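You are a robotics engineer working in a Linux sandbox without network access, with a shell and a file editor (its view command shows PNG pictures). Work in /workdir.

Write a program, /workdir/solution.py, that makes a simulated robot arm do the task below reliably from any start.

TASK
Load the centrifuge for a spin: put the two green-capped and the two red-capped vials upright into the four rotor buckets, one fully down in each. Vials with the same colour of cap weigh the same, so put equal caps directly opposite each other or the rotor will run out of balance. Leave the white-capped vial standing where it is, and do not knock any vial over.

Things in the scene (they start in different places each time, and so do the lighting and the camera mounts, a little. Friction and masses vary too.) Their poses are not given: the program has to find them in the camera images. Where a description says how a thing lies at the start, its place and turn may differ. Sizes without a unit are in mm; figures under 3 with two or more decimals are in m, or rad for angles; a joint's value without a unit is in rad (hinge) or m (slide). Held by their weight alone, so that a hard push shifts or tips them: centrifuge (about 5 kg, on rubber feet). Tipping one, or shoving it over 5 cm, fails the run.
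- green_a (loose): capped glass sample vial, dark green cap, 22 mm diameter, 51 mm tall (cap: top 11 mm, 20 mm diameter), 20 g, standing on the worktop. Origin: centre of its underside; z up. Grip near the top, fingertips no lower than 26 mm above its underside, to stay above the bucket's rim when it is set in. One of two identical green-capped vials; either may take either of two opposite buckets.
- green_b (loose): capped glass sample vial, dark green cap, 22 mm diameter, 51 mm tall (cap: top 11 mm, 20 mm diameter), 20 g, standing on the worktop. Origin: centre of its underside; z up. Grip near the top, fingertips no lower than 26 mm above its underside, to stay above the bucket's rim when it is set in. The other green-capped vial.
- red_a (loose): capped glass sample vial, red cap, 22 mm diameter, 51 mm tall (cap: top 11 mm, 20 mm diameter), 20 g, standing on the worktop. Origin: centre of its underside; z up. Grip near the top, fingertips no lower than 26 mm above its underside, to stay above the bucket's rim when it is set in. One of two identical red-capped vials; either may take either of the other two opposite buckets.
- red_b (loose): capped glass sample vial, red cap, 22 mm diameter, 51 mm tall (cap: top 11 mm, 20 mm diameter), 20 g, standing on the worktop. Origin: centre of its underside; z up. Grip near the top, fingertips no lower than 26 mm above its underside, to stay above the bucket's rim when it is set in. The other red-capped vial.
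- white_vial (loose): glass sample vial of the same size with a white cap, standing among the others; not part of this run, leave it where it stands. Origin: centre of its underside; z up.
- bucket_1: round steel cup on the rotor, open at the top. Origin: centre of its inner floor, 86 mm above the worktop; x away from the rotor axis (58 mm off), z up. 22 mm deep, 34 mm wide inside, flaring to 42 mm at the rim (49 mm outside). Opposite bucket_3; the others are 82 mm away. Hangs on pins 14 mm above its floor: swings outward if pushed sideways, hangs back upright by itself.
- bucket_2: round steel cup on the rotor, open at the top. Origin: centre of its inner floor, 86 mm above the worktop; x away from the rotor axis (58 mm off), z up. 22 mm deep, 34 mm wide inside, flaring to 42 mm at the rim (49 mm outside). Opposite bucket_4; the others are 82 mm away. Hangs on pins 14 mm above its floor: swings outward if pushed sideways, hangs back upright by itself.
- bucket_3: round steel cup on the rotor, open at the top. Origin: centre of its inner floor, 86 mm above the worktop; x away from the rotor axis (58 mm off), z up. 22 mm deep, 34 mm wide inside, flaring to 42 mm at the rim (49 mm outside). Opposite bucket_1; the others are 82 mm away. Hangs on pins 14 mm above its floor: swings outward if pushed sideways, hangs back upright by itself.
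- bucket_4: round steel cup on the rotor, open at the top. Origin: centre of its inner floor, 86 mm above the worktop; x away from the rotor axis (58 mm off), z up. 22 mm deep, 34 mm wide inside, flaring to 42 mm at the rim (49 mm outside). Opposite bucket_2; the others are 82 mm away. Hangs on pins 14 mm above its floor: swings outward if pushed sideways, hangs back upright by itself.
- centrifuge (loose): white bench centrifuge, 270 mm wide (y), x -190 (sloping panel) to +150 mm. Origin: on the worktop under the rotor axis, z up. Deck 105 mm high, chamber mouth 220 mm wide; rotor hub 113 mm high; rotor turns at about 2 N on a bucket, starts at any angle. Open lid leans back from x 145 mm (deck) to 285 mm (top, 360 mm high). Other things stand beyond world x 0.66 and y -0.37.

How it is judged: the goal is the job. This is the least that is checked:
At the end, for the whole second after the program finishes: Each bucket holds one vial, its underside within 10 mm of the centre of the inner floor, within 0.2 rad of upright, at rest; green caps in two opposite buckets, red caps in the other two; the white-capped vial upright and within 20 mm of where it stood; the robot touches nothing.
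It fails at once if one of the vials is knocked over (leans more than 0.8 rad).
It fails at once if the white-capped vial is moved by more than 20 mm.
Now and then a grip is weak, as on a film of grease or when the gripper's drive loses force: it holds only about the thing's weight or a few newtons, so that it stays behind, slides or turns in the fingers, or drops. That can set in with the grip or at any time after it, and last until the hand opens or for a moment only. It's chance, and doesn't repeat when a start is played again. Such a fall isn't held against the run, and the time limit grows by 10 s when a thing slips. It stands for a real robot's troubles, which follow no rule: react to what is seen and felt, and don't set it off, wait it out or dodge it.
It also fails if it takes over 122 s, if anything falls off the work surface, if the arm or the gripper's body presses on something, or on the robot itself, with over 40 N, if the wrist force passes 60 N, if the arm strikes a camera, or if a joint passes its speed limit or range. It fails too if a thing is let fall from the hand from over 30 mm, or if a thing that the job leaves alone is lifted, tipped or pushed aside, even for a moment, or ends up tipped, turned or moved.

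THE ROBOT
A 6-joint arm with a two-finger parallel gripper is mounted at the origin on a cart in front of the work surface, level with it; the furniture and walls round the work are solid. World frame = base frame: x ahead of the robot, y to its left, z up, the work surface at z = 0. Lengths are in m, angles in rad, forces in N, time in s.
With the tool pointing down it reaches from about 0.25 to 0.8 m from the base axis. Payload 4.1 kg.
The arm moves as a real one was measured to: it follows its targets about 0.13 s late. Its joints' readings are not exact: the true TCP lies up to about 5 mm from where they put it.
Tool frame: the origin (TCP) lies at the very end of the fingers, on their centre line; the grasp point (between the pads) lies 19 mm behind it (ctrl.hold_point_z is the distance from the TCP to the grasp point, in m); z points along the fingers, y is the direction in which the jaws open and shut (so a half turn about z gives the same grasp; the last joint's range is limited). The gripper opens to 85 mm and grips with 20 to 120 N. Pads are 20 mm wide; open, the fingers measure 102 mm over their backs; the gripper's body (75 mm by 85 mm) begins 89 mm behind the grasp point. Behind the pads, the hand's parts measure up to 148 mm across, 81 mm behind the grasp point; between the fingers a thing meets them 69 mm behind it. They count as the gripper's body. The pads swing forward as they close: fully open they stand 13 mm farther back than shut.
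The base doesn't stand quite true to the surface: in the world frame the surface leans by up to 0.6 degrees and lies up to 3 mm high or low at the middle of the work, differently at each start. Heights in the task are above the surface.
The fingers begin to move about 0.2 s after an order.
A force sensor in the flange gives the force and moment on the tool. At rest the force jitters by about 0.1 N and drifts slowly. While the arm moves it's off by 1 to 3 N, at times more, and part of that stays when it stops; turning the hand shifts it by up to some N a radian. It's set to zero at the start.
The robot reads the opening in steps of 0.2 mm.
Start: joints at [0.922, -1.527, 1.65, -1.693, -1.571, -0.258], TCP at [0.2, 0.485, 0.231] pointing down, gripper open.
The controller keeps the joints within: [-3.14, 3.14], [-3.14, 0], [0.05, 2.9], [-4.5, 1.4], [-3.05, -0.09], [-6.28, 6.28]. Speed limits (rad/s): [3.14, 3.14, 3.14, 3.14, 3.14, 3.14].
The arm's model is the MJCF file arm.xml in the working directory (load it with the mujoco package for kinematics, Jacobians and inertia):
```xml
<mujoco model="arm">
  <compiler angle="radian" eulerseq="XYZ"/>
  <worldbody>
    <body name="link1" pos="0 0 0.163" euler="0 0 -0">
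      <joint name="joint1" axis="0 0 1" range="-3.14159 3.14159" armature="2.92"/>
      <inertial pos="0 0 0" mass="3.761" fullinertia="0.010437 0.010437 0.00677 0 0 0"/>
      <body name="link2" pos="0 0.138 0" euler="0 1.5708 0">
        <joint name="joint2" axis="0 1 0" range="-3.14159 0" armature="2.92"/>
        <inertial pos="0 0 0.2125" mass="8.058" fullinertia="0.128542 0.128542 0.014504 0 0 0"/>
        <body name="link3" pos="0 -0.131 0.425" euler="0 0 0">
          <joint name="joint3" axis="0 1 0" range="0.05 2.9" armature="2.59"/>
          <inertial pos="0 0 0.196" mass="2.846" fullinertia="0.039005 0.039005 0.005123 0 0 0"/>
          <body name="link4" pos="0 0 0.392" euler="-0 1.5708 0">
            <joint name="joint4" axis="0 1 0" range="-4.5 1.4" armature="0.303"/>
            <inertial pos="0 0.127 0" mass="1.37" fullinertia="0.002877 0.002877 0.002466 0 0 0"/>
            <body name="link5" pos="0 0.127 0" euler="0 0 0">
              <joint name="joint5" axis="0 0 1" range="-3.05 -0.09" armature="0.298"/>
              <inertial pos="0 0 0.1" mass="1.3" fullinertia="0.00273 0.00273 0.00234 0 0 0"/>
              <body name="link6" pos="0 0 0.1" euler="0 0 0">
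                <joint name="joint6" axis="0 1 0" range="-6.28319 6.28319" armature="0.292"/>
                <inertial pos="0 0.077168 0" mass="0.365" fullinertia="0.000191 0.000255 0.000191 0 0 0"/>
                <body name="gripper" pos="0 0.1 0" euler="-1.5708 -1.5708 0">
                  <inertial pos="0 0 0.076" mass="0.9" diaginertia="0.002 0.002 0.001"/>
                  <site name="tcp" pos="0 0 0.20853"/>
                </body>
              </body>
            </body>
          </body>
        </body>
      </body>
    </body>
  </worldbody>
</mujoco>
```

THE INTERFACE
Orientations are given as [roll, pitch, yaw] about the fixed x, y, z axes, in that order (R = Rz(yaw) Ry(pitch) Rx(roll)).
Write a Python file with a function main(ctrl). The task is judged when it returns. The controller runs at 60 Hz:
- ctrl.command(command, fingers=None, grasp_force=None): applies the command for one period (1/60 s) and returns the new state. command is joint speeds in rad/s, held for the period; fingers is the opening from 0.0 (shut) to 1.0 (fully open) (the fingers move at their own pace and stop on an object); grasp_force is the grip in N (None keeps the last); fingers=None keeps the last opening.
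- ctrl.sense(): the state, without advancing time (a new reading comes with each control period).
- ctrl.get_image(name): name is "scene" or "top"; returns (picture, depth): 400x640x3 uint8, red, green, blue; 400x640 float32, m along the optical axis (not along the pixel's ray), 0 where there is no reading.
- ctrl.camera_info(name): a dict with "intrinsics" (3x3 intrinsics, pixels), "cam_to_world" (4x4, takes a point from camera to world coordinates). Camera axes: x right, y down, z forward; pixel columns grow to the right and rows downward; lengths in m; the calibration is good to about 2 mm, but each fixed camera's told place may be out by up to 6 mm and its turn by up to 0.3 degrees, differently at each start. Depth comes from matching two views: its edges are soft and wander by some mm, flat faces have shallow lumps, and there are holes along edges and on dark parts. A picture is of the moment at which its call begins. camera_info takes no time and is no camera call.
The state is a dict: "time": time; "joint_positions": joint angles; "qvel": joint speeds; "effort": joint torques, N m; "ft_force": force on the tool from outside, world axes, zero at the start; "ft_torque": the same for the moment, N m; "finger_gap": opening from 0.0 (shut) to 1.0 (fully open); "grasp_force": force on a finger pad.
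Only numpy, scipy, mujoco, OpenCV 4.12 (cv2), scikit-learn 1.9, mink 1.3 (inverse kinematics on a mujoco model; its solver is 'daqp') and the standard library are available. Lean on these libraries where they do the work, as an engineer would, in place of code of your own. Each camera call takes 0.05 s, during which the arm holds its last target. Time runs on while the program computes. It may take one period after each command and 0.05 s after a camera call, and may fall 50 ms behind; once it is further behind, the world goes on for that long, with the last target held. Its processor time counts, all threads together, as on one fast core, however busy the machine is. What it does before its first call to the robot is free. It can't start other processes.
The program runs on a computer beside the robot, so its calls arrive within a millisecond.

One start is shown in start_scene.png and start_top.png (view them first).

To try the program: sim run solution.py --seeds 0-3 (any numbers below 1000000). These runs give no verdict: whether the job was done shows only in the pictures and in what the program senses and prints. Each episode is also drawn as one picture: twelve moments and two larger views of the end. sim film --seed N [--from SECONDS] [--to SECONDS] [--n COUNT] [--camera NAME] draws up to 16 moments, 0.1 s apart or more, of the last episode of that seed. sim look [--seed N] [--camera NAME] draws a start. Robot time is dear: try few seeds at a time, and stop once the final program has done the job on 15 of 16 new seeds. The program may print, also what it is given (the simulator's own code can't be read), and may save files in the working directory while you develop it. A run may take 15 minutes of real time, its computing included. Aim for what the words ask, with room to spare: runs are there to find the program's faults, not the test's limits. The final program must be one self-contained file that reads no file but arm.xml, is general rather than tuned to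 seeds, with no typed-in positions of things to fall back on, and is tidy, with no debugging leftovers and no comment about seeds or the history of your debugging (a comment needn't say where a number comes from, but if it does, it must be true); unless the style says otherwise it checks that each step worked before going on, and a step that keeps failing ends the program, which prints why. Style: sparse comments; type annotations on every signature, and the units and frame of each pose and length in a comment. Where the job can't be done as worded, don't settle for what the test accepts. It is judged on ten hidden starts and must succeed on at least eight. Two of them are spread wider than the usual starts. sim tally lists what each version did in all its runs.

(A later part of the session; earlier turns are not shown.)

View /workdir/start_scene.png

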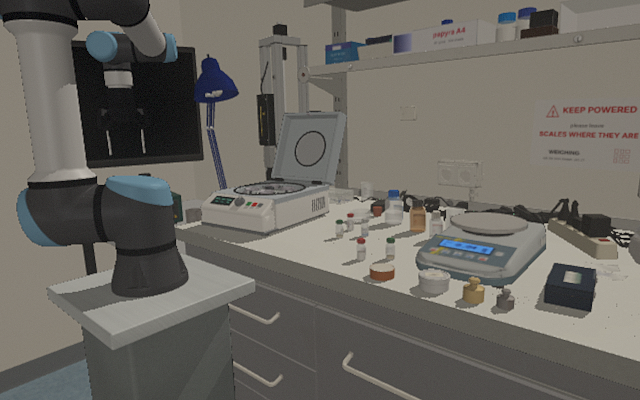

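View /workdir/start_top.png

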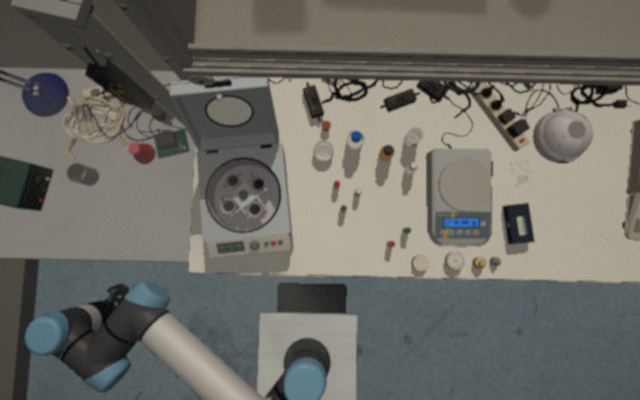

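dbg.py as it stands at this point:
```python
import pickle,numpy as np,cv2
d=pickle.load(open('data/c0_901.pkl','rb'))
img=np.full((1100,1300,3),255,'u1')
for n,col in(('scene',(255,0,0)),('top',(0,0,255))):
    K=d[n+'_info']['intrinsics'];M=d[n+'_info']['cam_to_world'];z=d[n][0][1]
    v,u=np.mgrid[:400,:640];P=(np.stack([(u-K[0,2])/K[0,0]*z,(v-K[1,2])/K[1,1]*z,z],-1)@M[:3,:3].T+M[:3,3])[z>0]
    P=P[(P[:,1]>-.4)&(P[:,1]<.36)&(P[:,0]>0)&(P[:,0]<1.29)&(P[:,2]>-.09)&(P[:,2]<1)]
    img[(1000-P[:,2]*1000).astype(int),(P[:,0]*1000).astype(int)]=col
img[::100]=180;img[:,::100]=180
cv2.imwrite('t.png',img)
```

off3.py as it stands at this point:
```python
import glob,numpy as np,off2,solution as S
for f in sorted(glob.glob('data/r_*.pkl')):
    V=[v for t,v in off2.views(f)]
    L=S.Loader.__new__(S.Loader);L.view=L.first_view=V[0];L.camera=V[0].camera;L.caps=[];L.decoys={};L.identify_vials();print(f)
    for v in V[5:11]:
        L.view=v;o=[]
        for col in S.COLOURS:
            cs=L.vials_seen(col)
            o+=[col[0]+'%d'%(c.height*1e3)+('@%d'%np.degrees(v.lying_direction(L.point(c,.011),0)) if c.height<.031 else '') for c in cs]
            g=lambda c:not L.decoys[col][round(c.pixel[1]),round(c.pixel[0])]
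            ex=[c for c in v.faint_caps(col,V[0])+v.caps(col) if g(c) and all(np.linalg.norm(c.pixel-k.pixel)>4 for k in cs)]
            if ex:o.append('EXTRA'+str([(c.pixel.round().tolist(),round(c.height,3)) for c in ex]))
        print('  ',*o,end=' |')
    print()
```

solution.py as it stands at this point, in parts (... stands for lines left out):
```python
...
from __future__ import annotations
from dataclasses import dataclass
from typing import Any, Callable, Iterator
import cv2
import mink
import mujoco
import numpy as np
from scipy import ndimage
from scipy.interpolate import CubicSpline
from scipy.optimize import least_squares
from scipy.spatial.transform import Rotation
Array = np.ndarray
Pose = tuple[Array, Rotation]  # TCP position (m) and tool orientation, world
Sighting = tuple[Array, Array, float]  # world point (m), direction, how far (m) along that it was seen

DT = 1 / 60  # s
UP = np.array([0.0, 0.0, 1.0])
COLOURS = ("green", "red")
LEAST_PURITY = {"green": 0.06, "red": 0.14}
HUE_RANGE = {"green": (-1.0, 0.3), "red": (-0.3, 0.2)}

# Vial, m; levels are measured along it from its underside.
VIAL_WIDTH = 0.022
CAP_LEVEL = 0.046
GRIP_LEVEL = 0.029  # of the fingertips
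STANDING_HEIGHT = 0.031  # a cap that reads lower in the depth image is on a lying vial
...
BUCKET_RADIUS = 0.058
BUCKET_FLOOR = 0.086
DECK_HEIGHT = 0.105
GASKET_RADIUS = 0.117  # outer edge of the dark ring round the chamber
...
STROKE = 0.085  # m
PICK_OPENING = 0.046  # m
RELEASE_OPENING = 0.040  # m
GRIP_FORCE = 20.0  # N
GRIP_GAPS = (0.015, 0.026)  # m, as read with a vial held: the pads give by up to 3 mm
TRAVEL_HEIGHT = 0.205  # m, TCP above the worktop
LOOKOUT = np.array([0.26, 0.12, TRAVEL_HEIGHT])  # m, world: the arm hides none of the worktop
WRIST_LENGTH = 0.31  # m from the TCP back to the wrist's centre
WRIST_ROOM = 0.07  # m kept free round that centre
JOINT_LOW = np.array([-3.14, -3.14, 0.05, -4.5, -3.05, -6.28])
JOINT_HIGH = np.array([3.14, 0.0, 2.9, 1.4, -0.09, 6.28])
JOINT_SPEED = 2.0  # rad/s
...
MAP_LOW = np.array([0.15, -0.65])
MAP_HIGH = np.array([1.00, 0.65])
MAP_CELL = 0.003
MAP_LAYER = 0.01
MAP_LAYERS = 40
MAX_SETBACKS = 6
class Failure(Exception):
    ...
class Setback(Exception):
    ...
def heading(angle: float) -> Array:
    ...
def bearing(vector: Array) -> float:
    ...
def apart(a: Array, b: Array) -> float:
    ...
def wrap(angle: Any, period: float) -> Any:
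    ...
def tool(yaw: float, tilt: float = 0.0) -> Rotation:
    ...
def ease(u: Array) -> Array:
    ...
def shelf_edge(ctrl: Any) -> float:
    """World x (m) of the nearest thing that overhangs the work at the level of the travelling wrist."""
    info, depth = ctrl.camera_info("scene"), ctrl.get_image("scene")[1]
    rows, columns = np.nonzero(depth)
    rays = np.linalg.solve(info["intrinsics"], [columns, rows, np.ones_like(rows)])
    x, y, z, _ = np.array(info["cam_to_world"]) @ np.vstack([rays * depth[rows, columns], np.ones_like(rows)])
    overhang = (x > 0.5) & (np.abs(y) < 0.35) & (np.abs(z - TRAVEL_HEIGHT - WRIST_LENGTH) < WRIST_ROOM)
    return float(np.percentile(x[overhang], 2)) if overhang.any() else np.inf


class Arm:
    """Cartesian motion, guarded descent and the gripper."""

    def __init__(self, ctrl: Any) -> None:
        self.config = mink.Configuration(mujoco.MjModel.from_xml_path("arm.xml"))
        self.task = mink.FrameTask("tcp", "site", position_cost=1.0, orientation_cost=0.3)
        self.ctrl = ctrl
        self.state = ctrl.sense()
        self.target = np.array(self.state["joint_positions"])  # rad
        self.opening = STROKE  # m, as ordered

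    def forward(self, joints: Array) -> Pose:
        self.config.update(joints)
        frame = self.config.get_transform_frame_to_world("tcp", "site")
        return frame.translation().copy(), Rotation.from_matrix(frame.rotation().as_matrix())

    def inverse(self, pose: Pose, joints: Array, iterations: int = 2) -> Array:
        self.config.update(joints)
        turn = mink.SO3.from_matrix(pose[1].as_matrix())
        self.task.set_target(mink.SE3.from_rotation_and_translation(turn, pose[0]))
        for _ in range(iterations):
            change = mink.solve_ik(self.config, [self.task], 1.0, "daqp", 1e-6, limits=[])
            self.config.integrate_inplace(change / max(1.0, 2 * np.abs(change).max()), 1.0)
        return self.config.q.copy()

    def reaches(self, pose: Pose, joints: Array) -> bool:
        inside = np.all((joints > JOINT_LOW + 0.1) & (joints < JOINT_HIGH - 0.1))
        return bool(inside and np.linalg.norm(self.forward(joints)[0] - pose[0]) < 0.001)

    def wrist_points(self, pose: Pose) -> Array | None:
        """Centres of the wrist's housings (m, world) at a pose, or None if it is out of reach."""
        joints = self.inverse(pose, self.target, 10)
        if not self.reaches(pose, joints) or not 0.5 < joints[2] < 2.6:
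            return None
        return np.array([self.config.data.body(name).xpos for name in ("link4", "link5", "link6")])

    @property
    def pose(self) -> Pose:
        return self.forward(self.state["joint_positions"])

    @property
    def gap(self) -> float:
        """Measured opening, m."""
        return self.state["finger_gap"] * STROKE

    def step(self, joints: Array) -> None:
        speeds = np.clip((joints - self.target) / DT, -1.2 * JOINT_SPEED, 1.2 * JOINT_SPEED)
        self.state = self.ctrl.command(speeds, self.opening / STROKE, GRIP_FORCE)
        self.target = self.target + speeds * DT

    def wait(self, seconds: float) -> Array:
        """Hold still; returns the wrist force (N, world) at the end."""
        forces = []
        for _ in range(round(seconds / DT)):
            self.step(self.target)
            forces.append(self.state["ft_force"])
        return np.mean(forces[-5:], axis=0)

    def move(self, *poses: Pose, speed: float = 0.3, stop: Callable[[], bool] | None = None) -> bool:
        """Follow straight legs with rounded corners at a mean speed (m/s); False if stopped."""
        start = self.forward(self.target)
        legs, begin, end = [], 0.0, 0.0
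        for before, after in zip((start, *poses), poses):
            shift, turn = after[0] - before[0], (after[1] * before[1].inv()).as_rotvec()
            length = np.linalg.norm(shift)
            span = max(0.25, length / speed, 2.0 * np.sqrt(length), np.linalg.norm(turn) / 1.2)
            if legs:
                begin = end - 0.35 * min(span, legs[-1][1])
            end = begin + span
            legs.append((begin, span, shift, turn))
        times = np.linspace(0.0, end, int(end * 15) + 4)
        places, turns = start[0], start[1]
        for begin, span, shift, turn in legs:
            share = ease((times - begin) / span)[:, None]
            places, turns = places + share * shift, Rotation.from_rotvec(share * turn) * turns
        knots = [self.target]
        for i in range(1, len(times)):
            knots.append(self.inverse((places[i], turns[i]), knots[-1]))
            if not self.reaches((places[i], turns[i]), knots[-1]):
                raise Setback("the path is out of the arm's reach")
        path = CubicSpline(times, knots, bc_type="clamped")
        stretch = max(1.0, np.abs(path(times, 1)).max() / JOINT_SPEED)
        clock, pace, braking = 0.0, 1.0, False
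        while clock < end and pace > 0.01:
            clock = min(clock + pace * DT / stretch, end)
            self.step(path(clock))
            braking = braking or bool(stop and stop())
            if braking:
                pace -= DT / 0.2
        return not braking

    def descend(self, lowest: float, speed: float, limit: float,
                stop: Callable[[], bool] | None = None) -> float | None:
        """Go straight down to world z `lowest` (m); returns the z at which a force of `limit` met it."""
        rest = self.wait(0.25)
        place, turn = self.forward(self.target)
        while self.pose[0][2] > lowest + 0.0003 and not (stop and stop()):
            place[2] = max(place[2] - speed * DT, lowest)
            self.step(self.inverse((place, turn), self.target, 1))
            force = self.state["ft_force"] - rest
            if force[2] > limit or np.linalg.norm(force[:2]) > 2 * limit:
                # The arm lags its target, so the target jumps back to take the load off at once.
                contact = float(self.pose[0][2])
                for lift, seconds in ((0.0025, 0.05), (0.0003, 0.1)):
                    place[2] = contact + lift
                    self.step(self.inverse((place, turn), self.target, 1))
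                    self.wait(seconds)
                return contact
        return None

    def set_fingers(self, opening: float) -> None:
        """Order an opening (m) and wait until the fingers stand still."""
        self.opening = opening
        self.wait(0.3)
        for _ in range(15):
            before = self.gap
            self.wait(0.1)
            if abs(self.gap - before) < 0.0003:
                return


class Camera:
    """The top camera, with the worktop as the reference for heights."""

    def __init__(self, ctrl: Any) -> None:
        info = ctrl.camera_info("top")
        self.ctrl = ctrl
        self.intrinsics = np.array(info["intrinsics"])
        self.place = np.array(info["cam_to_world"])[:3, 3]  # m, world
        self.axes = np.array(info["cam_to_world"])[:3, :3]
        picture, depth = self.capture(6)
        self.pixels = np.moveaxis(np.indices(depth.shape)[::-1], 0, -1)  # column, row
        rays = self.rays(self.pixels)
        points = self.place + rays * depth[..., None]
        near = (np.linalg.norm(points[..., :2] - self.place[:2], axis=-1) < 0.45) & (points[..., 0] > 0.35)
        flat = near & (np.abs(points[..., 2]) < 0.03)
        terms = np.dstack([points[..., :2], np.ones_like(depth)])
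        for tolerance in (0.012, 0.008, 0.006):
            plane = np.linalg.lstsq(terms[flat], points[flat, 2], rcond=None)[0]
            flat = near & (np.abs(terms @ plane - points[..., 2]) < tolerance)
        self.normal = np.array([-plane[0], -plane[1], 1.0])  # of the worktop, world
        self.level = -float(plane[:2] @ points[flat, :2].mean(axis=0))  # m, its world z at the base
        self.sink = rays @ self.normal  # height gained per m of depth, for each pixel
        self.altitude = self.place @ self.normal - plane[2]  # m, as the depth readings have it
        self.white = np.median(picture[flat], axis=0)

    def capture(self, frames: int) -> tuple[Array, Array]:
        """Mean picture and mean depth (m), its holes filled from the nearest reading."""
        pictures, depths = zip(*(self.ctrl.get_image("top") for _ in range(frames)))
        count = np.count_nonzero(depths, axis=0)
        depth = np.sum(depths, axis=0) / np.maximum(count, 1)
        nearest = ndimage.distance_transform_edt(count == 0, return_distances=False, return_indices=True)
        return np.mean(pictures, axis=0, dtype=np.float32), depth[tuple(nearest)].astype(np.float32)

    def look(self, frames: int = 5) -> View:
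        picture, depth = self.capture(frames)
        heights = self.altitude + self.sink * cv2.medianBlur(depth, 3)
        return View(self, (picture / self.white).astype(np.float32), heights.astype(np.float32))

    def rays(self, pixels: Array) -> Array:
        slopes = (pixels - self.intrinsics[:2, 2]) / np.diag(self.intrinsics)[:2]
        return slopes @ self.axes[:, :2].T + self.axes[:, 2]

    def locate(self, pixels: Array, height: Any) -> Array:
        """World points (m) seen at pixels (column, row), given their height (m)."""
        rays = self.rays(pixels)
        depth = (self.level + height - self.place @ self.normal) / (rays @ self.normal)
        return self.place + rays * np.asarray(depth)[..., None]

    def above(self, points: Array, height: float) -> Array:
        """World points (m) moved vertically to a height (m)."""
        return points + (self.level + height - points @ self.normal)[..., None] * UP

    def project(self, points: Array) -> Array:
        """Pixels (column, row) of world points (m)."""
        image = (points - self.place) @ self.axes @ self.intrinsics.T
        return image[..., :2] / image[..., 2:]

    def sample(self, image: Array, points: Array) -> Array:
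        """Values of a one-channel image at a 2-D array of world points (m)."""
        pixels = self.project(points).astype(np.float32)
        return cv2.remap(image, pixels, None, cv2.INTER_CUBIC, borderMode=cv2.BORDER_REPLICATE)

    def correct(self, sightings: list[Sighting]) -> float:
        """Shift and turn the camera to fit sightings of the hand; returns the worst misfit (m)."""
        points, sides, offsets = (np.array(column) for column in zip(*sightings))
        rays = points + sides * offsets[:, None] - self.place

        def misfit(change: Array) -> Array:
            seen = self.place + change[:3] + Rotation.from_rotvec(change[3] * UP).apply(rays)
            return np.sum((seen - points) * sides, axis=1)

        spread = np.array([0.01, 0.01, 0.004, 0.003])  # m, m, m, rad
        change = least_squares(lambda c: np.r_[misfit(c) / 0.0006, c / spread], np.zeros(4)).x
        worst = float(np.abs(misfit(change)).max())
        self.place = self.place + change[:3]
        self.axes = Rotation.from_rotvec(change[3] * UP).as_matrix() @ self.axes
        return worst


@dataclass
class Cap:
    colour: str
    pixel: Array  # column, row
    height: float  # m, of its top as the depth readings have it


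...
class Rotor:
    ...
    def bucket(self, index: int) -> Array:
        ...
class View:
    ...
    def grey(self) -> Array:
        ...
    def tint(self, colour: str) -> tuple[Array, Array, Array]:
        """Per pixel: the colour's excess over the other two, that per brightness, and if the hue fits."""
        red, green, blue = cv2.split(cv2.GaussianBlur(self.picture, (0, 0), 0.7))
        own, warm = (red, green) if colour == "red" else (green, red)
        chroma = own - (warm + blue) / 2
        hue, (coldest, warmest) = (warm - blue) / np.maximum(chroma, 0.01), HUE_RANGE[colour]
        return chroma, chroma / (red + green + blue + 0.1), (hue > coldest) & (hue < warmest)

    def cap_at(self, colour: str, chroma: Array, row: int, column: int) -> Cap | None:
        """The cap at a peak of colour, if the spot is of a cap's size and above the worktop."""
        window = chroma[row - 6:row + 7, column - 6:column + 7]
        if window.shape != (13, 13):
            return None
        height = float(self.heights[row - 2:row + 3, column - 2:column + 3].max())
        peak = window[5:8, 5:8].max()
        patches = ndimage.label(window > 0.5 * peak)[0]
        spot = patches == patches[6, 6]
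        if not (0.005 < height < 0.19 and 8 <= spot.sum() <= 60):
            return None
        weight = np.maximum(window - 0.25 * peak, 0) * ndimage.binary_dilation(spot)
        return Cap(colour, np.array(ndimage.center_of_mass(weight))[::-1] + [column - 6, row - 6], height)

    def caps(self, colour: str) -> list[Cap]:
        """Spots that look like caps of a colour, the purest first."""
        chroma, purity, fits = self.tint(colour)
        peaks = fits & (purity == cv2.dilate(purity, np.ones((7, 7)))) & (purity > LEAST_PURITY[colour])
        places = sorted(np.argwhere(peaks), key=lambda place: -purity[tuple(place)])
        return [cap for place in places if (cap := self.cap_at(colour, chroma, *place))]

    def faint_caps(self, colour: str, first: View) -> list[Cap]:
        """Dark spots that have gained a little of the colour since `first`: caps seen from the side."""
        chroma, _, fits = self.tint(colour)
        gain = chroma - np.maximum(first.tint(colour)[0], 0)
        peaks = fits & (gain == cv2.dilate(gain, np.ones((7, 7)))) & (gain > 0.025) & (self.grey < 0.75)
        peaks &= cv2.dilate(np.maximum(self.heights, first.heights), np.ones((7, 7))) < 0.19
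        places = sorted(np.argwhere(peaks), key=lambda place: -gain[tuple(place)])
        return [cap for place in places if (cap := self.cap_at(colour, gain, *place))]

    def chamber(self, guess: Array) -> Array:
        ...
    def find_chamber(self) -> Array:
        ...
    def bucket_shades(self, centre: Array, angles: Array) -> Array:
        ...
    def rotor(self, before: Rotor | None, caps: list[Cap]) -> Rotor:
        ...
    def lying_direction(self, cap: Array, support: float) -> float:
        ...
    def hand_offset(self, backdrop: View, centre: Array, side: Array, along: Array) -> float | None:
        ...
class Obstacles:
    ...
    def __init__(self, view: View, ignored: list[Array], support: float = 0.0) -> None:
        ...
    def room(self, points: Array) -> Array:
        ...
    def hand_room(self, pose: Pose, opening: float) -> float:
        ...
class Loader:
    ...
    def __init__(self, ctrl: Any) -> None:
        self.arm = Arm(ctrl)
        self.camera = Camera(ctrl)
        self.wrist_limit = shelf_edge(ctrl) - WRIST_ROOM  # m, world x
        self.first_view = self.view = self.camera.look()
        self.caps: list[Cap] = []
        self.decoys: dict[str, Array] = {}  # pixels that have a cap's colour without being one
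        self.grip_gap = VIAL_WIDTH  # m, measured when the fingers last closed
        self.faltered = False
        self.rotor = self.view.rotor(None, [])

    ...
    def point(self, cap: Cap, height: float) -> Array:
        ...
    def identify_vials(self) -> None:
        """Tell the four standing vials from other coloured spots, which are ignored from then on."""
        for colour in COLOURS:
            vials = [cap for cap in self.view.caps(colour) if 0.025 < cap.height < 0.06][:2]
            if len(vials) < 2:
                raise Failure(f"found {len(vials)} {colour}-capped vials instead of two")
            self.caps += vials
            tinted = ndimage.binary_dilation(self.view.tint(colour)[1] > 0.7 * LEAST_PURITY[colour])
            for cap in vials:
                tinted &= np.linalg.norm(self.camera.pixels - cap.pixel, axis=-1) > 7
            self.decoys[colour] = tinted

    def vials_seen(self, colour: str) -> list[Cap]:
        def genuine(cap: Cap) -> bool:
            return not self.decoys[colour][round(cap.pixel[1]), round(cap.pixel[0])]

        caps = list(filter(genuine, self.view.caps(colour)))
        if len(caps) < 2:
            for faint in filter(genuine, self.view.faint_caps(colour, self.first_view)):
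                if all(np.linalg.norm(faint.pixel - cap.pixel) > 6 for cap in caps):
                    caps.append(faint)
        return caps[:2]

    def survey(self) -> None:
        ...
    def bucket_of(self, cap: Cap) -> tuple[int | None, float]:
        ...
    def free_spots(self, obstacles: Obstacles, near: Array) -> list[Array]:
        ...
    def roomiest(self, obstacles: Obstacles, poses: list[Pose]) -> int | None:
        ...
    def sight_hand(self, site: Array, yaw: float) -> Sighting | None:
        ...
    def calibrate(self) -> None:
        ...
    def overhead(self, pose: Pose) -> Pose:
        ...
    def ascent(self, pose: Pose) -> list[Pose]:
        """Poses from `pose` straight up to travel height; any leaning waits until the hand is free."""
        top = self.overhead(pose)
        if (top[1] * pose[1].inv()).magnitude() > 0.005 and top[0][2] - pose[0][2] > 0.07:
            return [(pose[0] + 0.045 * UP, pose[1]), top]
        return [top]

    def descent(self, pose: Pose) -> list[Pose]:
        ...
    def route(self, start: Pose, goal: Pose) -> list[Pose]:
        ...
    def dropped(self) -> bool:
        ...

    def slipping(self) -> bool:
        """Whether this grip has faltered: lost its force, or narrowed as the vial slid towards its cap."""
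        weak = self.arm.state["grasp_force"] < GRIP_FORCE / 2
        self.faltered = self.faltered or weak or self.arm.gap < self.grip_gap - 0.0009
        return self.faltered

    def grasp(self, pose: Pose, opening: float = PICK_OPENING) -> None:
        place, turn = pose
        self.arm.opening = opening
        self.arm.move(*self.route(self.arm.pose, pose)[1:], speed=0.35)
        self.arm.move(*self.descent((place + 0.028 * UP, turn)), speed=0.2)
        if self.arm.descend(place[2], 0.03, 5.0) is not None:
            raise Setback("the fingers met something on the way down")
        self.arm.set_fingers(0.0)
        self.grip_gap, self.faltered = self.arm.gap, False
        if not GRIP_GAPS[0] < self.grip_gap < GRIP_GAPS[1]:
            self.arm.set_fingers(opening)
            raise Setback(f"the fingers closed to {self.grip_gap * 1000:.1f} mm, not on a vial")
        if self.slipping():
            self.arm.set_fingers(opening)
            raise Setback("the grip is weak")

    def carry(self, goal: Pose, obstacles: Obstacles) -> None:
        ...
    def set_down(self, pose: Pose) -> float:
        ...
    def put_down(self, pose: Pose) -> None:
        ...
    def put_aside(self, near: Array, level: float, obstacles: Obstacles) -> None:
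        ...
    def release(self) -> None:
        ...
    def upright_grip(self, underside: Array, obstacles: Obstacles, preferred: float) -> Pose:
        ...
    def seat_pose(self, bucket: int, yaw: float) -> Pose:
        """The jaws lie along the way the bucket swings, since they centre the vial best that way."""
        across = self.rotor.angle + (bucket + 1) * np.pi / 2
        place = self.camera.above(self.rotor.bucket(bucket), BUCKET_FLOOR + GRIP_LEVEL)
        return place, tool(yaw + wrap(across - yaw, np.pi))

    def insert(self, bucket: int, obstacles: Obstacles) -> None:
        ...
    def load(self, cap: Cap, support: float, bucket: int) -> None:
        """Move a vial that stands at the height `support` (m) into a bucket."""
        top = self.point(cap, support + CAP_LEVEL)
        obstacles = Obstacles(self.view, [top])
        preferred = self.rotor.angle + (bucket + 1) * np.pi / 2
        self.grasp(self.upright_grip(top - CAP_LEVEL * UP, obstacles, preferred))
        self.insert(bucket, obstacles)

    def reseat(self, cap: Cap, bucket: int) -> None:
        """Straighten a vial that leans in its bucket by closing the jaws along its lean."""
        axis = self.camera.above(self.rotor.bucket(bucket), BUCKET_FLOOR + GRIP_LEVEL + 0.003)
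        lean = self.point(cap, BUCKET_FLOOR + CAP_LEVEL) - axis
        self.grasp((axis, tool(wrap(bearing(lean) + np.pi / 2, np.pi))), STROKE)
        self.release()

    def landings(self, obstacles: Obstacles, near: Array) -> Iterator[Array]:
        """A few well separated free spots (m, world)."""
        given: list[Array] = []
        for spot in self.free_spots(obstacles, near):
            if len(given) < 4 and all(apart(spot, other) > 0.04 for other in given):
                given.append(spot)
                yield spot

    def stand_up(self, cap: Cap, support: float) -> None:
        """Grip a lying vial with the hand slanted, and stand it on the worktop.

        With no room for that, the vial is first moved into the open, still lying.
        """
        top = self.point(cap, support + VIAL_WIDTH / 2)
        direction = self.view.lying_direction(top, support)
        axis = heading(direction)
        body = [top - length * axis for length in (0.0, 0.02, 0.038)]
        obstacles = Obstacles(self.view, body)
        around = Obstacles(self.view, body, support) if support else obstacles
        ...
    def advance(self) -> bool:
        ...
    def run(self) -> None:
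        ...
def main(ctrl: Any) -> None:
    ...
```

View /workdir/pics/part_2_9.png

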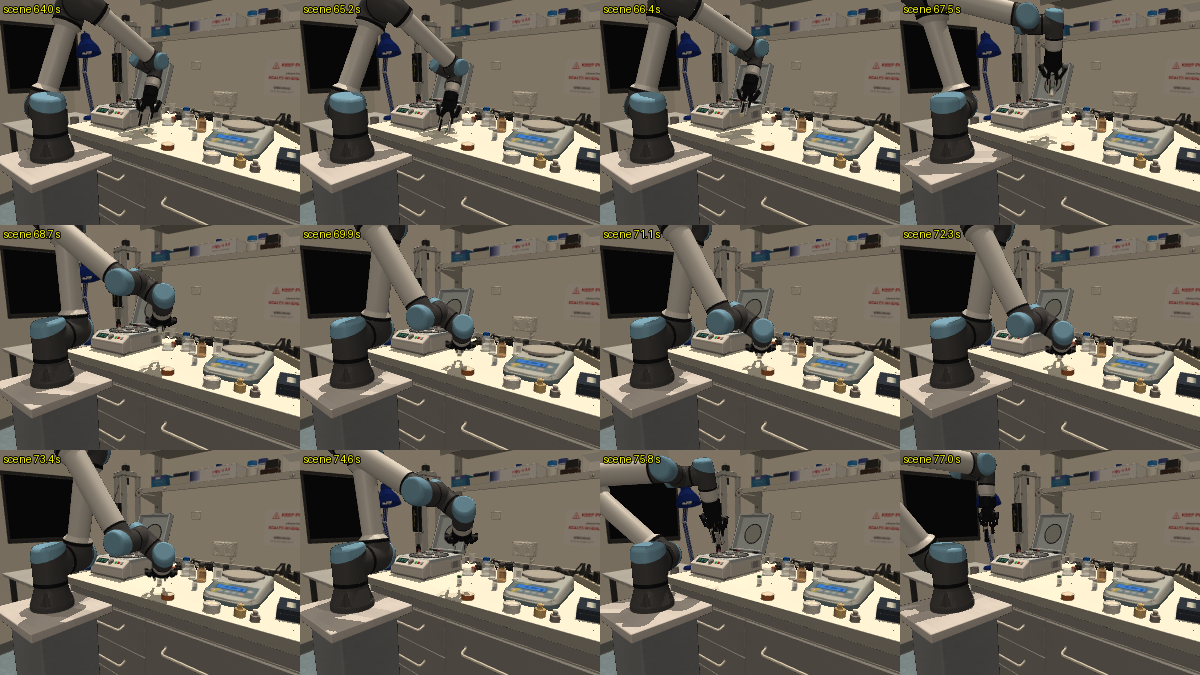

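```bash
cd /workdir; sed -i 's/raise Setback("the path is out of the arm.s reach")/raise Failure("a path is out of the arm'"'"'s reach")/' solution.py; grep -n "out of the arm" solution.py
cat > exp4.py <<'E'
exec(open('dev.py').read().split("HOOK=None")[0])
def main(ctrl):
    L=S.Loader(ctrl);L.identify_vials();o=[]
    for c in L.caps:
        top=L.point(c,.046);ob=S.Obstacles(L.view,[top]);p=L.upright_grip(top-.046*S.UP,ob,0)
        pu=L.view.tint(c.colour)[1][round(c.pixel[1]),round(c.pixel[0])]
        o.append('(%.2f %.2f h%d p%.2f room%d)'%(top[0],top[1],c.height*1e3,pu,ob.hand_room(p,.046)*1e3))
    n=[sum(.025<c.height<.06 for c in L.view.caps(k)) for k in S.COLOURS]
    sp=L.free_spots(S.Obstacles(L.view,[]),np.array([.5,0,0]))[0]
    print('R',L.rotor.centre[:2].round(2),'lim %.3f'%L.wrist_limit,n,*o,sp[:2])
E
sim run exp4.py --seeds 12-41 | grep -E "R |Error|Fail|Setb|stopped"
python - <<'E'
import pickle,numpy as np
d=pickle.load(open('data/c0_901.pkl','rb'));n='scene'
K=d[n+'_info']['intrinsics'];M=d[n+'_info']['cam_to_world'];z=d[n][0][1]
v,u=np.mgrid[:400,:640];P=(np.stack([(u-K[0,2])/K[0,0]*z,(v-K[1,2])/K[1,1]*z,z],-1)@M[:3,:3].T+M[:3,3])[z>0]
for y in np.arange(-.4,.5,.05):
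    Q=P[(abs(P[:,1]-y)<.025)&(P[:,0]>.5)&(P[:,2]>.42)&(P[:,2]<.6)]
    if len(Q):print(round(y,2),np.percentile(Q[:,0],3).round(3),Q[Q[:,0]<Q[:,0].min()+.04][:,2].min().round(3))
E
cat > exp5.py <<'E'
exec(open('dev.py').read())
def HOOK(S,ctrl):
    from scipy.spatial.transform import Rotation as R
    ins=S.Loader.insert;sp=S.Loader.seat_pose;st={'n':0}
    def seat(s,b,y):
        p,r=sp(s,b,y)
        return (p+r.apply([.021,0,0]),r) if st['n']==1 else (p,r)
    def insert(s,b,o):
        st['n']+=1
        if st['n']!=2:return ins(s,b,o)
        p,r=s.seat_pose(b,0.);s.carry((p,r),o);x=r.apply([1,0,0]);ax=np.cross(S.UP,x)
        s.arm.move((p+.014*S.UP,r),speed=.1)
        s.arm.move((p+.008*S.UP+x*.011,R.from_rotvec(ax*.55)*r),speed=.02);s.arm.wait(.3);s.release();print('LEFT LEANING')
    S.Loader.insert=insert;S.Loader.seat_pose=seat
E
sim run exp5.py --seeds 3
```

```text
192:                raise Failure("a path is out of the arm's reach")
    R [0.59 0.25] lim 0.678 [3, 3] (0.54 -0.23 h38 p0.17 room70) (0.62 -0.02 h39 p0.15 room78) (0.45 -0.26 h38 p0.41 room73) (0.60 -0.34 h38 p0.41 room24) [0.5 0. ]
    R [0.48 0.26] lim 0.680 [2, 3] (0.57 -0.22 h41 p0.10 room28) (0.46 -0.23 h41 p0.10 room34) (0.55 -0.09 h39 p0.28 room61) (0.45 -0.15 h41 p0.26 room30) [0.5 0. ]
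    R [0.47 0.23] lim 0.671 [2, 3] (0.66 -0.22 h45 p0.16 room23) (0.43 -0.12 h46 p0.16 room58) (0.42 -0.22 h41 p0.40 room50) (0.49 -0.25 h42 p0.39 room27) [ 0.51 -0.01]
    R [0.49 0.23] lim 0.679 [2, 3] (0.59 -0.18 h39 p0.12 room25) (0.67 -0.12 h38 p0.12 room26) (0.47 -0.11 h42 p0.30 room70) (0.56 -0.12 h39 p0.30 room25) [ 0.49 -0.01]
    R [0.54 0.24] lim 0.683 [2, 3] (0.44 -0.21 h42 p0.17 room58) (0.53 -0.05 h41 p0.16 room98) (0.62 -0.20 h41 p0.41 room39) (0.57 -0.35 h44 p0.42 room27) [ 0.44 -0.01]
    R [0.46 0.17] lim 0.679 [2, 3] (0.56 -0.24 h38 p0.09 room37) (0.49 -0.28 h44 p0.09 room26) (0.43 -0.19 h40 p0.31 room45) (0.49 -0.23 h41 p0.31 room25) [ 0.5  -0.07]
    R [0.52 0.23] lim 0.675 [2, 3] (0.40 -0.21 h40 p0.16 room37) (0.45 -0.20 h42 p0.16 room34) (0.49 -0.03 h39 p0.39 room29) (0.54 -0.08 h36 p0.38 room37) [0.41 0.  ]
    R [0.52 0.25] lim 0.676 [2, 3] (0.39 -0.24 h36 p0.13 room35) (0.66 -0.14 h40 p0.13 room36) (0.41 -0.16 h41 p0.31 room33) (0.44 -0.02 h40 p0.31 room24) [ 0.53 -0.01]
    R [0.42 0.19] lim 0.682 [2, 3] (0.39 -0.19 h41 p0.13 room54) (0.48 -0.27 h40 p0.11 room54) (0.54 -0.17 h37 p0.37 room56) (0.44 -0.08 h38 p0.36 room49) [ 0.39 -0.28]
    R [0.48 0.27] lim 0.684 [2, 4] (0.44 -0.20 h44 p0.11 room34) (0.41 -0.13 h39 p0.10 room26) (0.52 -0.17 h40 p0.28 room32) (0.53 -0.09 h40 p0.29 room36) [0.5 0. ]
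    R [0.57 0.19] lim 0.684 [2, 3] (0.38 -0.24 h39 p0.19 room78) (0.60 -0.28 h40 p0.16 room25) (0.62 -0.16 h39 p0.43 room48) (0.47 -0.28 h37 p0.43 room48) [ 0.5  -0.07]
    R [0.45 0.22] lim 0.680 [2, 3] (0.39 -0.29 h38 p0.17 room27) (0.38 -0.22 h40 p0.16 room27) (0.47 -0.03 h38 p0.39 room57) (0.51 -0.17 h40 p0.38 room81) [ 0.38 -0.13]
    R [0.45 0.23] lim 0.679 [2, 3] (0.30 -0.33 h37 p0.19 room71) (0.46 -0.20 h39 p0.10 room25) (0.43 -0.15 h44 p0.29 room15) (0.50 -0.05 h39 p0.27 room32) [ 0.42 -0.01]
    R [0.45 0.22] lim 0.692 [2, 4] (0.40 -0.22 h38 p0.09 room25) (0.53 -0.21 h41 p0.09 room52) (0.51 -0.30 h38 p0.26 room48) (0.43 -0.16 h41 p0.26 room29) [ 0.55 -0.07]
    R [0.42 0.22] lim 0.681 [2, 4] (0.40 -0.28 h42 p0.12 room49) (0.49 -0.15 h36 p0.11 room24) (0.33 -0.28 h41 p0.34 room42) (0.53 -0.07 h44 p0.32 room43) [ 0.47 -0.01]
    R [0.47 0.21] lim 0.690 [2, 3] (0.33 -0.32 h39 p0.16 room24) (0.45 -0.20 h42 p0.15 room77) (0.47 -0.06 h41 p0.42 room45) (0.53 -0.12 h39 p0.42 room38) [ 0.57 -0.03]
    R [0.55 0.27] lim 0.676 [2, 3] (0.47 -0.21 h41 p0.18 room25) (0.46 -0.26 h40 p0.17 room20) (0.52 -0.05 h41 p0.41 room55) (0.45 -0.01 h39 p0.39 room53) [0.54 0.03]
    R [0.52 0.23] lim 0.685 [2, 3] (0.40 -0.21 h44 p0.16 room68) (0.40 -0.07 h37 p0.14 room56) (0.35 -0.32 h42 p0.41 room40) (0.71 -0.05 h39 p0.37 room39) [ 0.51 -0.01]
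    R [0.48 0.14] lim 0.681 [2, 3] (0.41 -0.20 h42 p0.13 room32) (0.52 -0.13 h39 p0.13 room29) (0.62 -0.21 h43 p0.35 room20) (0.49 -0.20 h42 p0.34 room35) [ 0.46 -0.28]
    R [0.58 0.19] lim 0.671 [2, 3] (0.33 -0.28 h43 p0.17 room63) (0.47 -0.17 h37 p0.15 room37) (0.41 -0.12 h39 p0.44 room25) (0.39 -0.17 h40 p0.44 room25) [ 0.49 -0.06]
    R [0.58 0.23] lim 0.678 [2, 3] (0.49 -0.21 h40 p0.18 room26) (0.43 -0.17 h43 p0.18 room35) (0.61 -0.04 h34 p0.42 room49) (0.45 -0.33 h42 p0.39 room24) [ 0.5  -0.02]
    R [0.44 0.23] lim 0.684 [2, 3] (0.41 -0.09 h39 p0.18 room25) (0.64 -0.18 h41 p0.17 room17) (0.42 -0.29 h42 p0.42 room66) (0.61 -0.23 h44 p0.41 room19) [ 0.48 -0.02]
    R [0.41 0.23] lim 0.676 [2, 3] (0.53 -0.24 h40 p0.09 room54) (0.57 -0.08 h40 p0.09 room81) (0.48 -0.14 h40 p0.28 room33) (0.46 -0.22 h39 p0.28 room32) [0.5 0. ]
    R [0.53 0.24] lim 0.685 [2, 4] (0.41 -0.25 h38 p0.09 room45) (0.56 -0.25 h40 p0.08 room28) (0.51 -0.34 h41 p0.28 room24) (0.51 -0.14 h38 p0.26 room63) [ 0.51 -0.01]
    R [0.55 0.25] lim 0.686 [2, 3] (0.40 -0.18 h41 p0.12 room63) (0.48 -0.19 h38 p0.11 room38) (0.50 -0.09 h40 p0.33 room64) (0.54 -0.24 h40 p0.33 room38) [0.5 0. ]
    R [0.46 0.23] lim 0.689 [2, 3] (0.38 -0.22 h44 p0.19 room75) (0.51 -0.27 h39 p0.17 room47) (0.50 -0.11 h37 p0.43 room75) (0.45 -0.32 h43 p0.41 room32) [ 0.5  -0.01]
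    R [0.47 0.22] lim 0.681 [2, 3] (0.32 -0.23 h43 p0.13 room24) (0.35 -0.27 h40 p0.13 room28) (0.43 -0.17 h41 p0.34 room88) (0.66 -0.25 h44 p0.33 room28) [ 0.49 -0.03]
    R [0.56 0.24] lim 0.690 [2, 3] (0.56 -0.17 h39 p0.17 room50) (0.49 -0.09 h39 p0.16 room69) (0.57 -0.26 h38 p0.43 room48) (0.39 -0.22 h41 p0.43 room54) [0.5 0. ]
    R [0.52 0.24] lim 0.691 [2, 3] (0.41 -0.29 h46 p0.11 room65) (0.44 -0.15 h41 p0.10 room29) (0.45 -0.10 h44 p0.32 room17) (0.50 -0.19 h39 p0.31 room35) [0.5 0. ]
    R [0.5  0.16] lim 0.687 [2, 3] (0.54 -0.16 h42 p0.09 room27) (0.65 -0.05 h43 p0.07 room44) (0.43 -0.25 h43 p0.27 room68) (0.58 -0.22 h43 p0.27 room25) [ 0.54 -0.08]
-0.4 0.746 0.478
-0.35 0.746 0.476
-0.3 0.743 0.475
-0.25 0.741 0.478
-0.2 0.745 0.481
-0.15 0.744 0.481
-0.1 0.746 0.482
-0.05 0.742 0.481
-0.0 0.741 0.482
0.05 0.742 0.483
0.1 0.747 0.48
0.15 0.746 0.481
0.2 0.73 0.478
0.25 0.731 0.464
0.3 0.759 0.464
0.35 0.808 0.469
0.4 0.773 0.42
0.45 0.759 0.42
seed 3: ran (76.86 s, 0.39 s of it while the program computed)
  peaks (forces smoothed over 0.04 s; joint_speed as a share of its limit): {'wrist_N': 8.64, 'joint_speed': 0.63}
  printed:
    tag 7f045b
    calib [2.1, 3.1, 1.1, 3.0] misfit 0.3 [-0.7738  3.4238  1.6185]
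    13.1 level 0.2
    15.2 survey ang 18.8 gh41 gh43 rh42 rh41
    19.1 grasp [ 0.5121 -0.091   0.0296] gap 19.3 F 21.6 | 23.3 down 26.6 gap 19.3
    30.0 down 1.3 gap 19.3
    30.9 s: the vial stopped 27 mm above the bucket's floor
    32.9 survey ang 18.8 gh42 gh41 rh44 rh41
    36.7 grasp [0.4997 0.0003 0.0292] gap 19.3 F 21.8 | LEFT LEANING
    43.6 survey ang 18.8 gh42 gh45 rh45 r1:21.3
    48.5 s: the fingers closed to 29.1 mm, not on a vial
    51.0 survey ang 35.0 gh41 gh44 rh43 r1:20.8
    55.8 s: the fingers closed to 28.7 mm, not on a vial
    58.1 survey ang 51.8 gh41 gh42 rh43 r1:20.5
    62.7 s: the fingers closed to 28.4 mm, not on a vial
    64.7 survey ang 69.5 gh40 gh43 rh44 r1:20.8
    69.1 s: the fingers closed to 28.4 mm, not on a vial
    71.1 survey ang 88.0 gh41 gh43 rh43 r1:21.0
    75.5 s: the fingers closed to 28.2 mm, not on a vial
    Stopped: too many setbacks, the last: the fingers closed to 28.2 mm, not on a vial
    weak at []
seed 3 drawn, picture: /workdir/pics/film_59_3.png
1 run
```

```bash
cd /workdir; python - <<'E'
s=open('solution.py').read()
def rep(a,b):
    global s
    assert s.count(a)==1,a
    s=s.replace(a,b)
def between(a,b,new):
    global s
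    i=s.index(a);j=s.index(b,i);s=s[:i]+new+s[j:]
rep('{"green": 0.06, "red": 0.14}','{"green": 0.035, "red": 0.12}')
rep("    height: float  # m, of its top as the depth readings have it\n","    height: float  # m, of its top as the depth readings have it\n    purity: float  # of its colour\n")
rep("chroma: Array, row: int, column: int) -> Cap | None:","chroma: Array, purity: Array, row: int, column: int) -> Cap | None:")
rep("        return Cap(colour, np.array(ndimage.center_of_mass(weight))[::-1] + [column - 6, row - 6], height)\n",
"""        pixel = np.array(ndimage.center_of_mass(weight))[::-1] + [column - 6, row - 6]
        return Cap(colour, pixel, height, float(purity[row, column]))
""")
rep("self.cap_at(colour, chroma, *place)","self.cap_at(colour, chroma, purity, *place)")
rep("self.cap_at(colour, gain, *place)","self.cap_at(colour, gain, purity, *place)")
rep("chroma, _, fits = self.tint(colour)","chroma, purity, fits = self.tint(colour)")
between("        self.decoys: dict","        self.grip_gap = VIAL","""        self.cap_purity: dict[str, float] = {}  # of each colour's caps in this light
        self.backdrop: dict[str, Array] = {}  # purity of each colour in the first picture, without the vials
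""")
between("            tinted = ndimage","        if len(caps) < 2:",'''            self.cap_purity[colour] = vials[1].purity
            self.backdrop[colour] = cv2.dilate(self.view.tint(colour)[1], np.ones((3, 3)))
            for cap in vials:
                self.backdrop[colour][np.linalg.norm(self.camera.pixels - cap.pixel, axis=-1) < 7] = 0.0

    def vials_seen(self, colour: str) -> list[Cap]:
        def genuine(cap: Cap) -> bool:
            return cap.purity > 1.6 * self.backdrop[colour][round(cap.pixel[1]), round(cap.pixel[0])]

        caps = [cap for cap in self.view.caps(colour)
                if genuine(cap) and cap.purity > 0.6 * self.cap_purity[colour]]
''')
rep('''straight up to travel height; any leaning waits until the hand is free."""''','''straight up to travel height; any leaning is done below the shelf."""''')
rep("[(pose[0] + 0.045 * UP, pose[1]), top]","[(pose[0] + 0.04 * UP, top[1]), top]")
rep("        return place, tool(yaw + wrap(across - yaw, np.pi))\n","        return place, self.overhead((place - 0.01 * heading(0.0), tool(yaw + wrap(across - yaw, np.pi))))[1]\n")
between("    def reseat(","    def landings(",'''    def reseat(self, cap: Cap, bucket: int) -> None:
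        """Grip a vial that leans or stands off centre in its bucket, turn it upright and centre it."""
        floor = self.camera.above(self.rotor.bucket(bucket), BUCKET_FLOOR)
        top = self.point(cap, BUCKET_FLOOR + CAP_LEVEL - 0.002)
        offset, direction = apart(top, floor), bearing(top - floor)
        # A vial only stays leaning if its foot is against the far wall, 7.5 mm off centre.
        lean = np.arcsin((offset + 0.0075) / CAP_LEVEL) if offset > 0.013 else 0.0
        level = GRIP_LEVEL + 0.005
        place = top - (CAP_LEVEL - level) * (np.sin(lean) * heading(direction) + np.cos(lean) * UP)
        yaw = wrap(direction, np.pi)
        tilt = -lean * np.sign(heading(direction) @ heading(yaw))  # of a hand in line with the vial
        obstacles = Obstacles(self.view, [top, floor + CAP_LEVEL * UP], DECK_HEIGHT + 0.008)
        options = [((place, tool(yaw, share * tilt)), (floor + level * UP, tool(yaw, (share - 1) * tilt)))
                   for share in (0.5, 0.75, 0.25, 1.0, 0.0)]
        grip, seat = max(options, key=lambda poses: min(
            0.02, *(obstacles.hand_room(pose, PICK_OPENING) for pose in poses)))
        self.grasp(grip)
        self.arm.move((seat[0] + 0.008 * UP, seat[1]), speed=0.015, stop=self.dropped)
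        self.put_down(seat)

''')
rep("""    def grasp(self, pose: Pose, opening: float = PICK_OPENING) -> None:
        place, turn = pose
        self.arm.opening = opening
""","""    def grasp(self, pose: Pose) -> None:
        place, turn = pose
        self.arm.opening = PICK_OPENING
""")
s=s.replace("self.arm.set_fingers(opening)","self.arm.set_fingers(PICK_OPENING)")
open('solution.py','w').write(s)
E
sed -i 's/L.decoys={}/L.backdrop={};L.cap_purity={}/; s/g=lambda c:.*/g=lambda c:c.purity>1.6*L.backdrop[col][round(c.pixel[1]),round(c.pixel[0])]/' off3.py; python off3.py | cut -c1-260
python - <<'E'
import glob,numpy as np,off2,solution as S
from scipy import ndimage as ndi
for f in sorted(glob.glob('data/r_*.pkl')):
    v=next(off2.views(f))[1];o=[]
    for col in S.COLOURS:
        ch=v.tint(col)[0]
        for c in v.caps(col):
            if .025<c.height<.06:
                r,k=round(c.pixel[1]),round(c.pixel[0]);w=ch[r-6:r+7,k-6:k+7];l=ndi.label(w>.5*w[5:8,5:8].max())[0];o.append('%s p%.2f a%d'%(col[0],c.purity,(l==l[6,6]).sum()))
    print(o)
E
sim run exp5.py --seeds 3;  sim run dev.py --seeds 24,29,41
```

```text
data/r_14dd72.pkl
   g39 g42 r42 r45 |   g42 g38 r136 r45 |   g38 g42 r135 r44 |   g133 g39 r134 r47 |   g128 g133 r134 r45 |   g132 g127 r134 r131 |
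data/r_2eb24b.pkl
   g41 g41 r39 r41 |   g129 g40 r40 r39 |   g130 g74 r40 r40 |   g129 g73 r125 r40 |   g129 g68 r129 r127 |   g129 g72 r129 r124 |
data/r_414bac.pkl
   g37 g41 r41 r40 |   g38 g41 r39 r39 |   g129 g38 r41 r38 |   g129 g130 r39 r39 |   g130 g130 r134 r40 |   g129 g130 r129 r134 |
data/r_6283a9.pkl
   g41 g37 r42 r40 |   g42 g37 r132 r44 |   g127 g40 r132 r43 |   g130 g131 r131 r42 |   g129 g130 r132 r131 |
data/r_64aa19.pkl
   g41 g39 r39 r41 |   g40 g40 r132 r39 |   g129 g42 r131 r42 |   g130 g40 r130 r132 |   g129 g131 r129 r133 |
data/r_65d058.pkl
   g42 g42 r36 r42 |   g41 g12@14 r40 r41 |   g41 g15@14 r130 r41 |   g133 g15@14 r130 r41 |   g132 g15@14 r130 r131 |   g130 g38 r131 r129 |
data/r_66f2d7.pkl
   g38 g42 r41 r36 |   g38 g12@192 r40 r37 |   g135 g14@195 r40 r38 |   g135 g13@192 r132 r42 |   g135 g15@189 r133 r133 |   g134 g40 r131 r132 |
data/r_704750.pkl
   g39 g40 r41 r42 |   g131 g40 r43 r38 |   g131 g129 r44 r41 |   g128 g134 r132 r41 |   g129 g131 r130 r130 |
data/r_7f045b.pkl
   g40 g42 r41 r40 |   g42 g41 r44 r41 |   g41 g44 r45 r126 |   g41 g43 r43 r127 |   g40 g42 r42 r125 |   g39 g42 r44 r122 |
data/r_a43c69.pkl
   g40 g43 r46 r44 |   g42 g39 r41 r19@171 |   g132 g42 r41 r16@168 |   g134 g129 r43 r17@171 |   g133 g128 r129 r19@168 |   g127 g133 r128 r14@252 |
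data/r_b52c2a.pkl
   g42 g42 r43 r42 |   g41 g17@261 r41 r42 |   g42 g17@258 r131 r42 |   g41 g16@258 r133 r130 |   g130 g17@261 r133 r131 |   g133 g38 r131 r130 |
data/r_cbc79a.pkl
   g38 g40 r40 r37 |   g40 g40 r134 r38 |   g41 g42 r136 r133 |   g133 g40 r135 r130 |   g133 g133 r135 r133 |
['g p0.19 a14', 'g p0.18 a14', 'g p0.04 a72', 'r p0.44 a20', 'r p0.43 a17', 'r p0.20 a21']
['g p0.11 a15', 'g p0.11 a15', 'g p0.04 a45', 'r p0.30 a17', 'r p0.30 a18', 'r p0.17 a22']
['g p0.17 a14', 'g p0.16 a15', 'g p0.06 a8', 'r p0.39 a17', 'r p0.38 a17', 'r p0.20 a21']
['g p0.19 a17', 'g p0.18 a15', 'g p0.05 a58', 'r p0.42 a19', 'r p0.42 a17', 'r p0.21 a21']
['g p0.16 a14', 'g p0.16 a14', 'r p0.39 a16', 'r p0.37 a15', 'r p0.20 a18']
['g p0.18 a13', 'g p0.17 a14', 'g p0.04 a58', 'r p0.43 a17', 'r p0.42 a17', 'r p0.20 a19']
['g p0.11 a16', 'g p0.09 a13', 'r p0.29 a15', 'r p0.28 a16', 'r p0.19 a19']
['g p0.16 a15', 'g p0.15 a13', 'r p0.41 a19', 'r p0.40 a18', 'r p0.26 a58', 'r p0.21 a22']
['g p0.16 a13', 'g p0.15 a13', 'g p0.05 a8', 'r p0.39 a15', 'r p0.38 a16', 'r p0.19 a21']
['g p0.18 a13', 'g p0.18 a14', 'r p0.44 a18', 'r p0.44 a18', 'r p0.20 a20']
['g p0.17 a15', 'g p0.16 a14', 'r p0.39 a16', 'r p0.39 a17', 'r p0.20 a19']
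['g p0.20 a15', 'g p0.18 a16', 'g p0.04 a45', 'g p0.04 a60', 'r p0.45 a19', 'r p0.45 a16', 'r p0.21 a19']
seed 3: ran (101.69 s, 0.89 s of it while the program computed)
  peaks (forces smoothed over 0.04 s; joint_speed as a share of its limit): {'wrist_N': 8.65, 'joint_speed': 0.63}
  printed:
    tag 7f045b
    calib [2.1, 3.1, 1.1, 3.0] misfit 0.3 [-0.7738  3.4238  1.6185]
    13.1 level 0.2
    15.2 survey ang 18.8 gh42 gh41 rh42 rh41
    19.1 grasp [ 0.5121 -0.091   0.0296] gap 19.3 F 21.6 | 23.3 down 26.6 gap 19.3
    30.0 down 1.3 gap 19.3
    30.9 s: the vial stopped 27 mm above the bucket's floor
    32.9 survey ang 18.8 gh42 gh41 rh44 rh41
    36.7 grasp [0.4997 0.0003 0.0292] gap 19.3 F 21.8 | LEFT LEANING
    43.6 survey ang 18.8 gh41 gh44 rh44 r1:21.3
    47.2 grasp [0.5611 0.2986 0.1206] gap 17.8 F 20.8 | 49.8 down 4.8 gap 17.8
    52.6 survey ang 18.8 gh41 gh42 r1:2.7 rh44
    56.3 grasp [ 0.425  -0.0731  0.0288] gap 19.3 F 21.8 | 61.6 down 5.2 gap 19.3
    64.7 survey ang 18.8 g0:0.7 gh42 r1:2.6 rh45
    68.8 grasp [ 0.5964 -0.2125  0.0305] gap 19.3 F 21.9 | 71.4 down -3.8 gap 21.8
    72.3 s: the grip faltered
    74.6 survey ang 18.8 g0:0.7 gh43 r1:2.6 rh43
    78.8 grasp [ 0.5947 -0.214   0.0305] gap 19.3 F 21.9 | 84.5 down 3.1 gap 19.3
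    87.6 survey ang 18.8 g0:0.6 g2:0.7 r1:2.7 rh43
    91.7 grasp [ 0.4733 -0.286   0.0298] gap 19.3 F 21.5 | 97.5 down 4.6 gap 19.3
    100.3 survey ang 18.8 g2:0.8 g0:0.7 r3:0.6 r1:2.7
    Done: four vials seated, equal caps opposite each other.
    weak at [68.9667]
seed 3 drawn, picture: /workdir/pics/film_60_3.png
1 run
seed 24: ran (68.72 s, 0.52 s of it while the program computed)
  peaks (forces smoothed over 0.04 s; joint_speed as a share of its limit): {'wrist_N': 10.62, 'joint_speed': 0.62}
  printed:
    tag 1a7b29
    calib [-9.3, -3.3, -3.5, -9.5] misfit 0.3 [ 4.3739 -8.4187  2.3437]
    12.6 level 3.0
    14.8 survey ang 14.0 gh41 gh39 rh44 rh41
    18.6 grasp [ 0.5034 -0.062   0.0314] gap 19.5 F 22.1 | 24.3 down 0.6 gap 19.5
    26.9 survey ang 14.0 gh40 gh41 r1:0.5 rh42
    31.5 grasp [ 0.4313 -0.161   0.03  ] gap 19.3 F 22.0 | 37.6 down 0.9 gap 19.3
    40.2 survey ang 14.0 gh40 gh42 r1:0.4 r3:2.7
    44.2 grasp [ 0.4635 -0.2052  0.0297] gap 19.5 F 22.1 | 50.2 down 0.7 gap 19.5
    53.4 survey ang 14.0 g0:1.9 gh40 r1:0.5 r3:2.7
    57.6 grasp [ 0.3021 -0.3416  0.0274] gap 19.5 F 22.1 | 64.2 down 0.2 gap 19.5
    67.4 survey ang 14.0 g2:1.4 g0:1.8 r1:0.5 r3:2.7
    Done: four vials seated, equal caps opposite each other.
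    weak at []
seed 29: ran (66.88 s, 0.51 s of it while the program computed)
  peaks (forces smoothed over 0.04 s; joint_speed as a share of its limit): {'wrist_N': 8.72, 'joint_speed': 0.63}
  printed:
    tag 3f5d29
    calib [-3.0, 1.3, -1.8, -2.9] misfit 0.6 [ 1.3904 -1.8372  5.4482]
    12.1 level 2.7
    14.2 survey ang 19.5 gh43 gh37 rh42 rh41
    18.0 grasp [ 0.3992 -0.0723  0.0327] gap 19.3 F 21.8 | 23.5 down 2.6 gap 19.3
    26.2 survey ang 19.5 g1:1.5 gh42 rh42 rh41
    30.6 grasp [ 0.7145 -0.0524  0.0317] gap 19.7 F 22.0 | 36.6 down 0.2 gap 19.7
    39.6 survey ang 19.5 g1:1.4 gh43 r0:2.4 rh45
    43.6 grasp [ 0.3971 -0.2163  0.0341] gap 19.3 F 22.0 | 49.3 down 2.2 gap 19.3
    52.0 survey ang 19.5 g3:1.4 g1:1.5 r0:2.4 rh43
    56.1 grasp [ 0.3536 -0.3195  0.0352] gap 19.3 F 22.0 | 62.5 down 1.5 gap 19.3
    65.5 survey ang 19.5 g3:1.3 g1:1.5 r0:2.5 r2:1.6
    Done: four vials seated, equal caps opposite each other.
    weak at []
seed 41: ran (66.87 s, 0.5 s of it while the program computed)
  peaks (forces smoothed over 0.04 s; joint_speed as a share of its limit): {'wrist_N': 5.77, 'joint_speed': 0.62}
  printed:
    tag a874f5
    calib [-4.9, 1.2, 0.8, -4.6] misfit 0.3 [ 4.1886 -2.1529  1.6979]
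    12.7 level 4.7
    14.9 survey ang -20.8 gh42 gh45 rh42 rh45
    19.0 grasp [ 0.6548 -0.0572  0.0342] gap 19.5 F 22.3 | 24.5 down 0.1 gap 19.5
    27.2 survey ang -20.8 g1:0.6 gh42 rh43 rh44
    31.3 grasp [ 0.544  -0.1661  0.035 ] gap 19.3 F 22.1 | 36.7 down 0.3 gap 19.3
    39.3 survey ang -20.8 g1:0.7 g3:1.2 rh44 rh44
    43.6 grasp [ 0.5851 -0.2241  0.0355] gap 19.3 F 22.1 | 49.7 down -0.5 gap 19.3
    52.3 survey ang -20.8 g1:0.7 g3:1.2 r2:1.4 rh44
    56.9 grasp [ 0.4322 -0.2542  0.0356] gap 19.3 F 21.7 | 62.8 down 1.2 gap 19.3
    65.5 survey ang -20.8 g1:0.8 g3:1.3 r2:1.3 r0:0.3
    Done: four vials seated, equal caps opposite each other.
    weak at []
seed 24 drawn, picture: /workdir/pics/film_63_24.png
seed 29 drawn, picture: /workdir/pics/film_63_29.png
seed 41 drawn, picture: /workdir/pics/film_63_41.png
3 run
```

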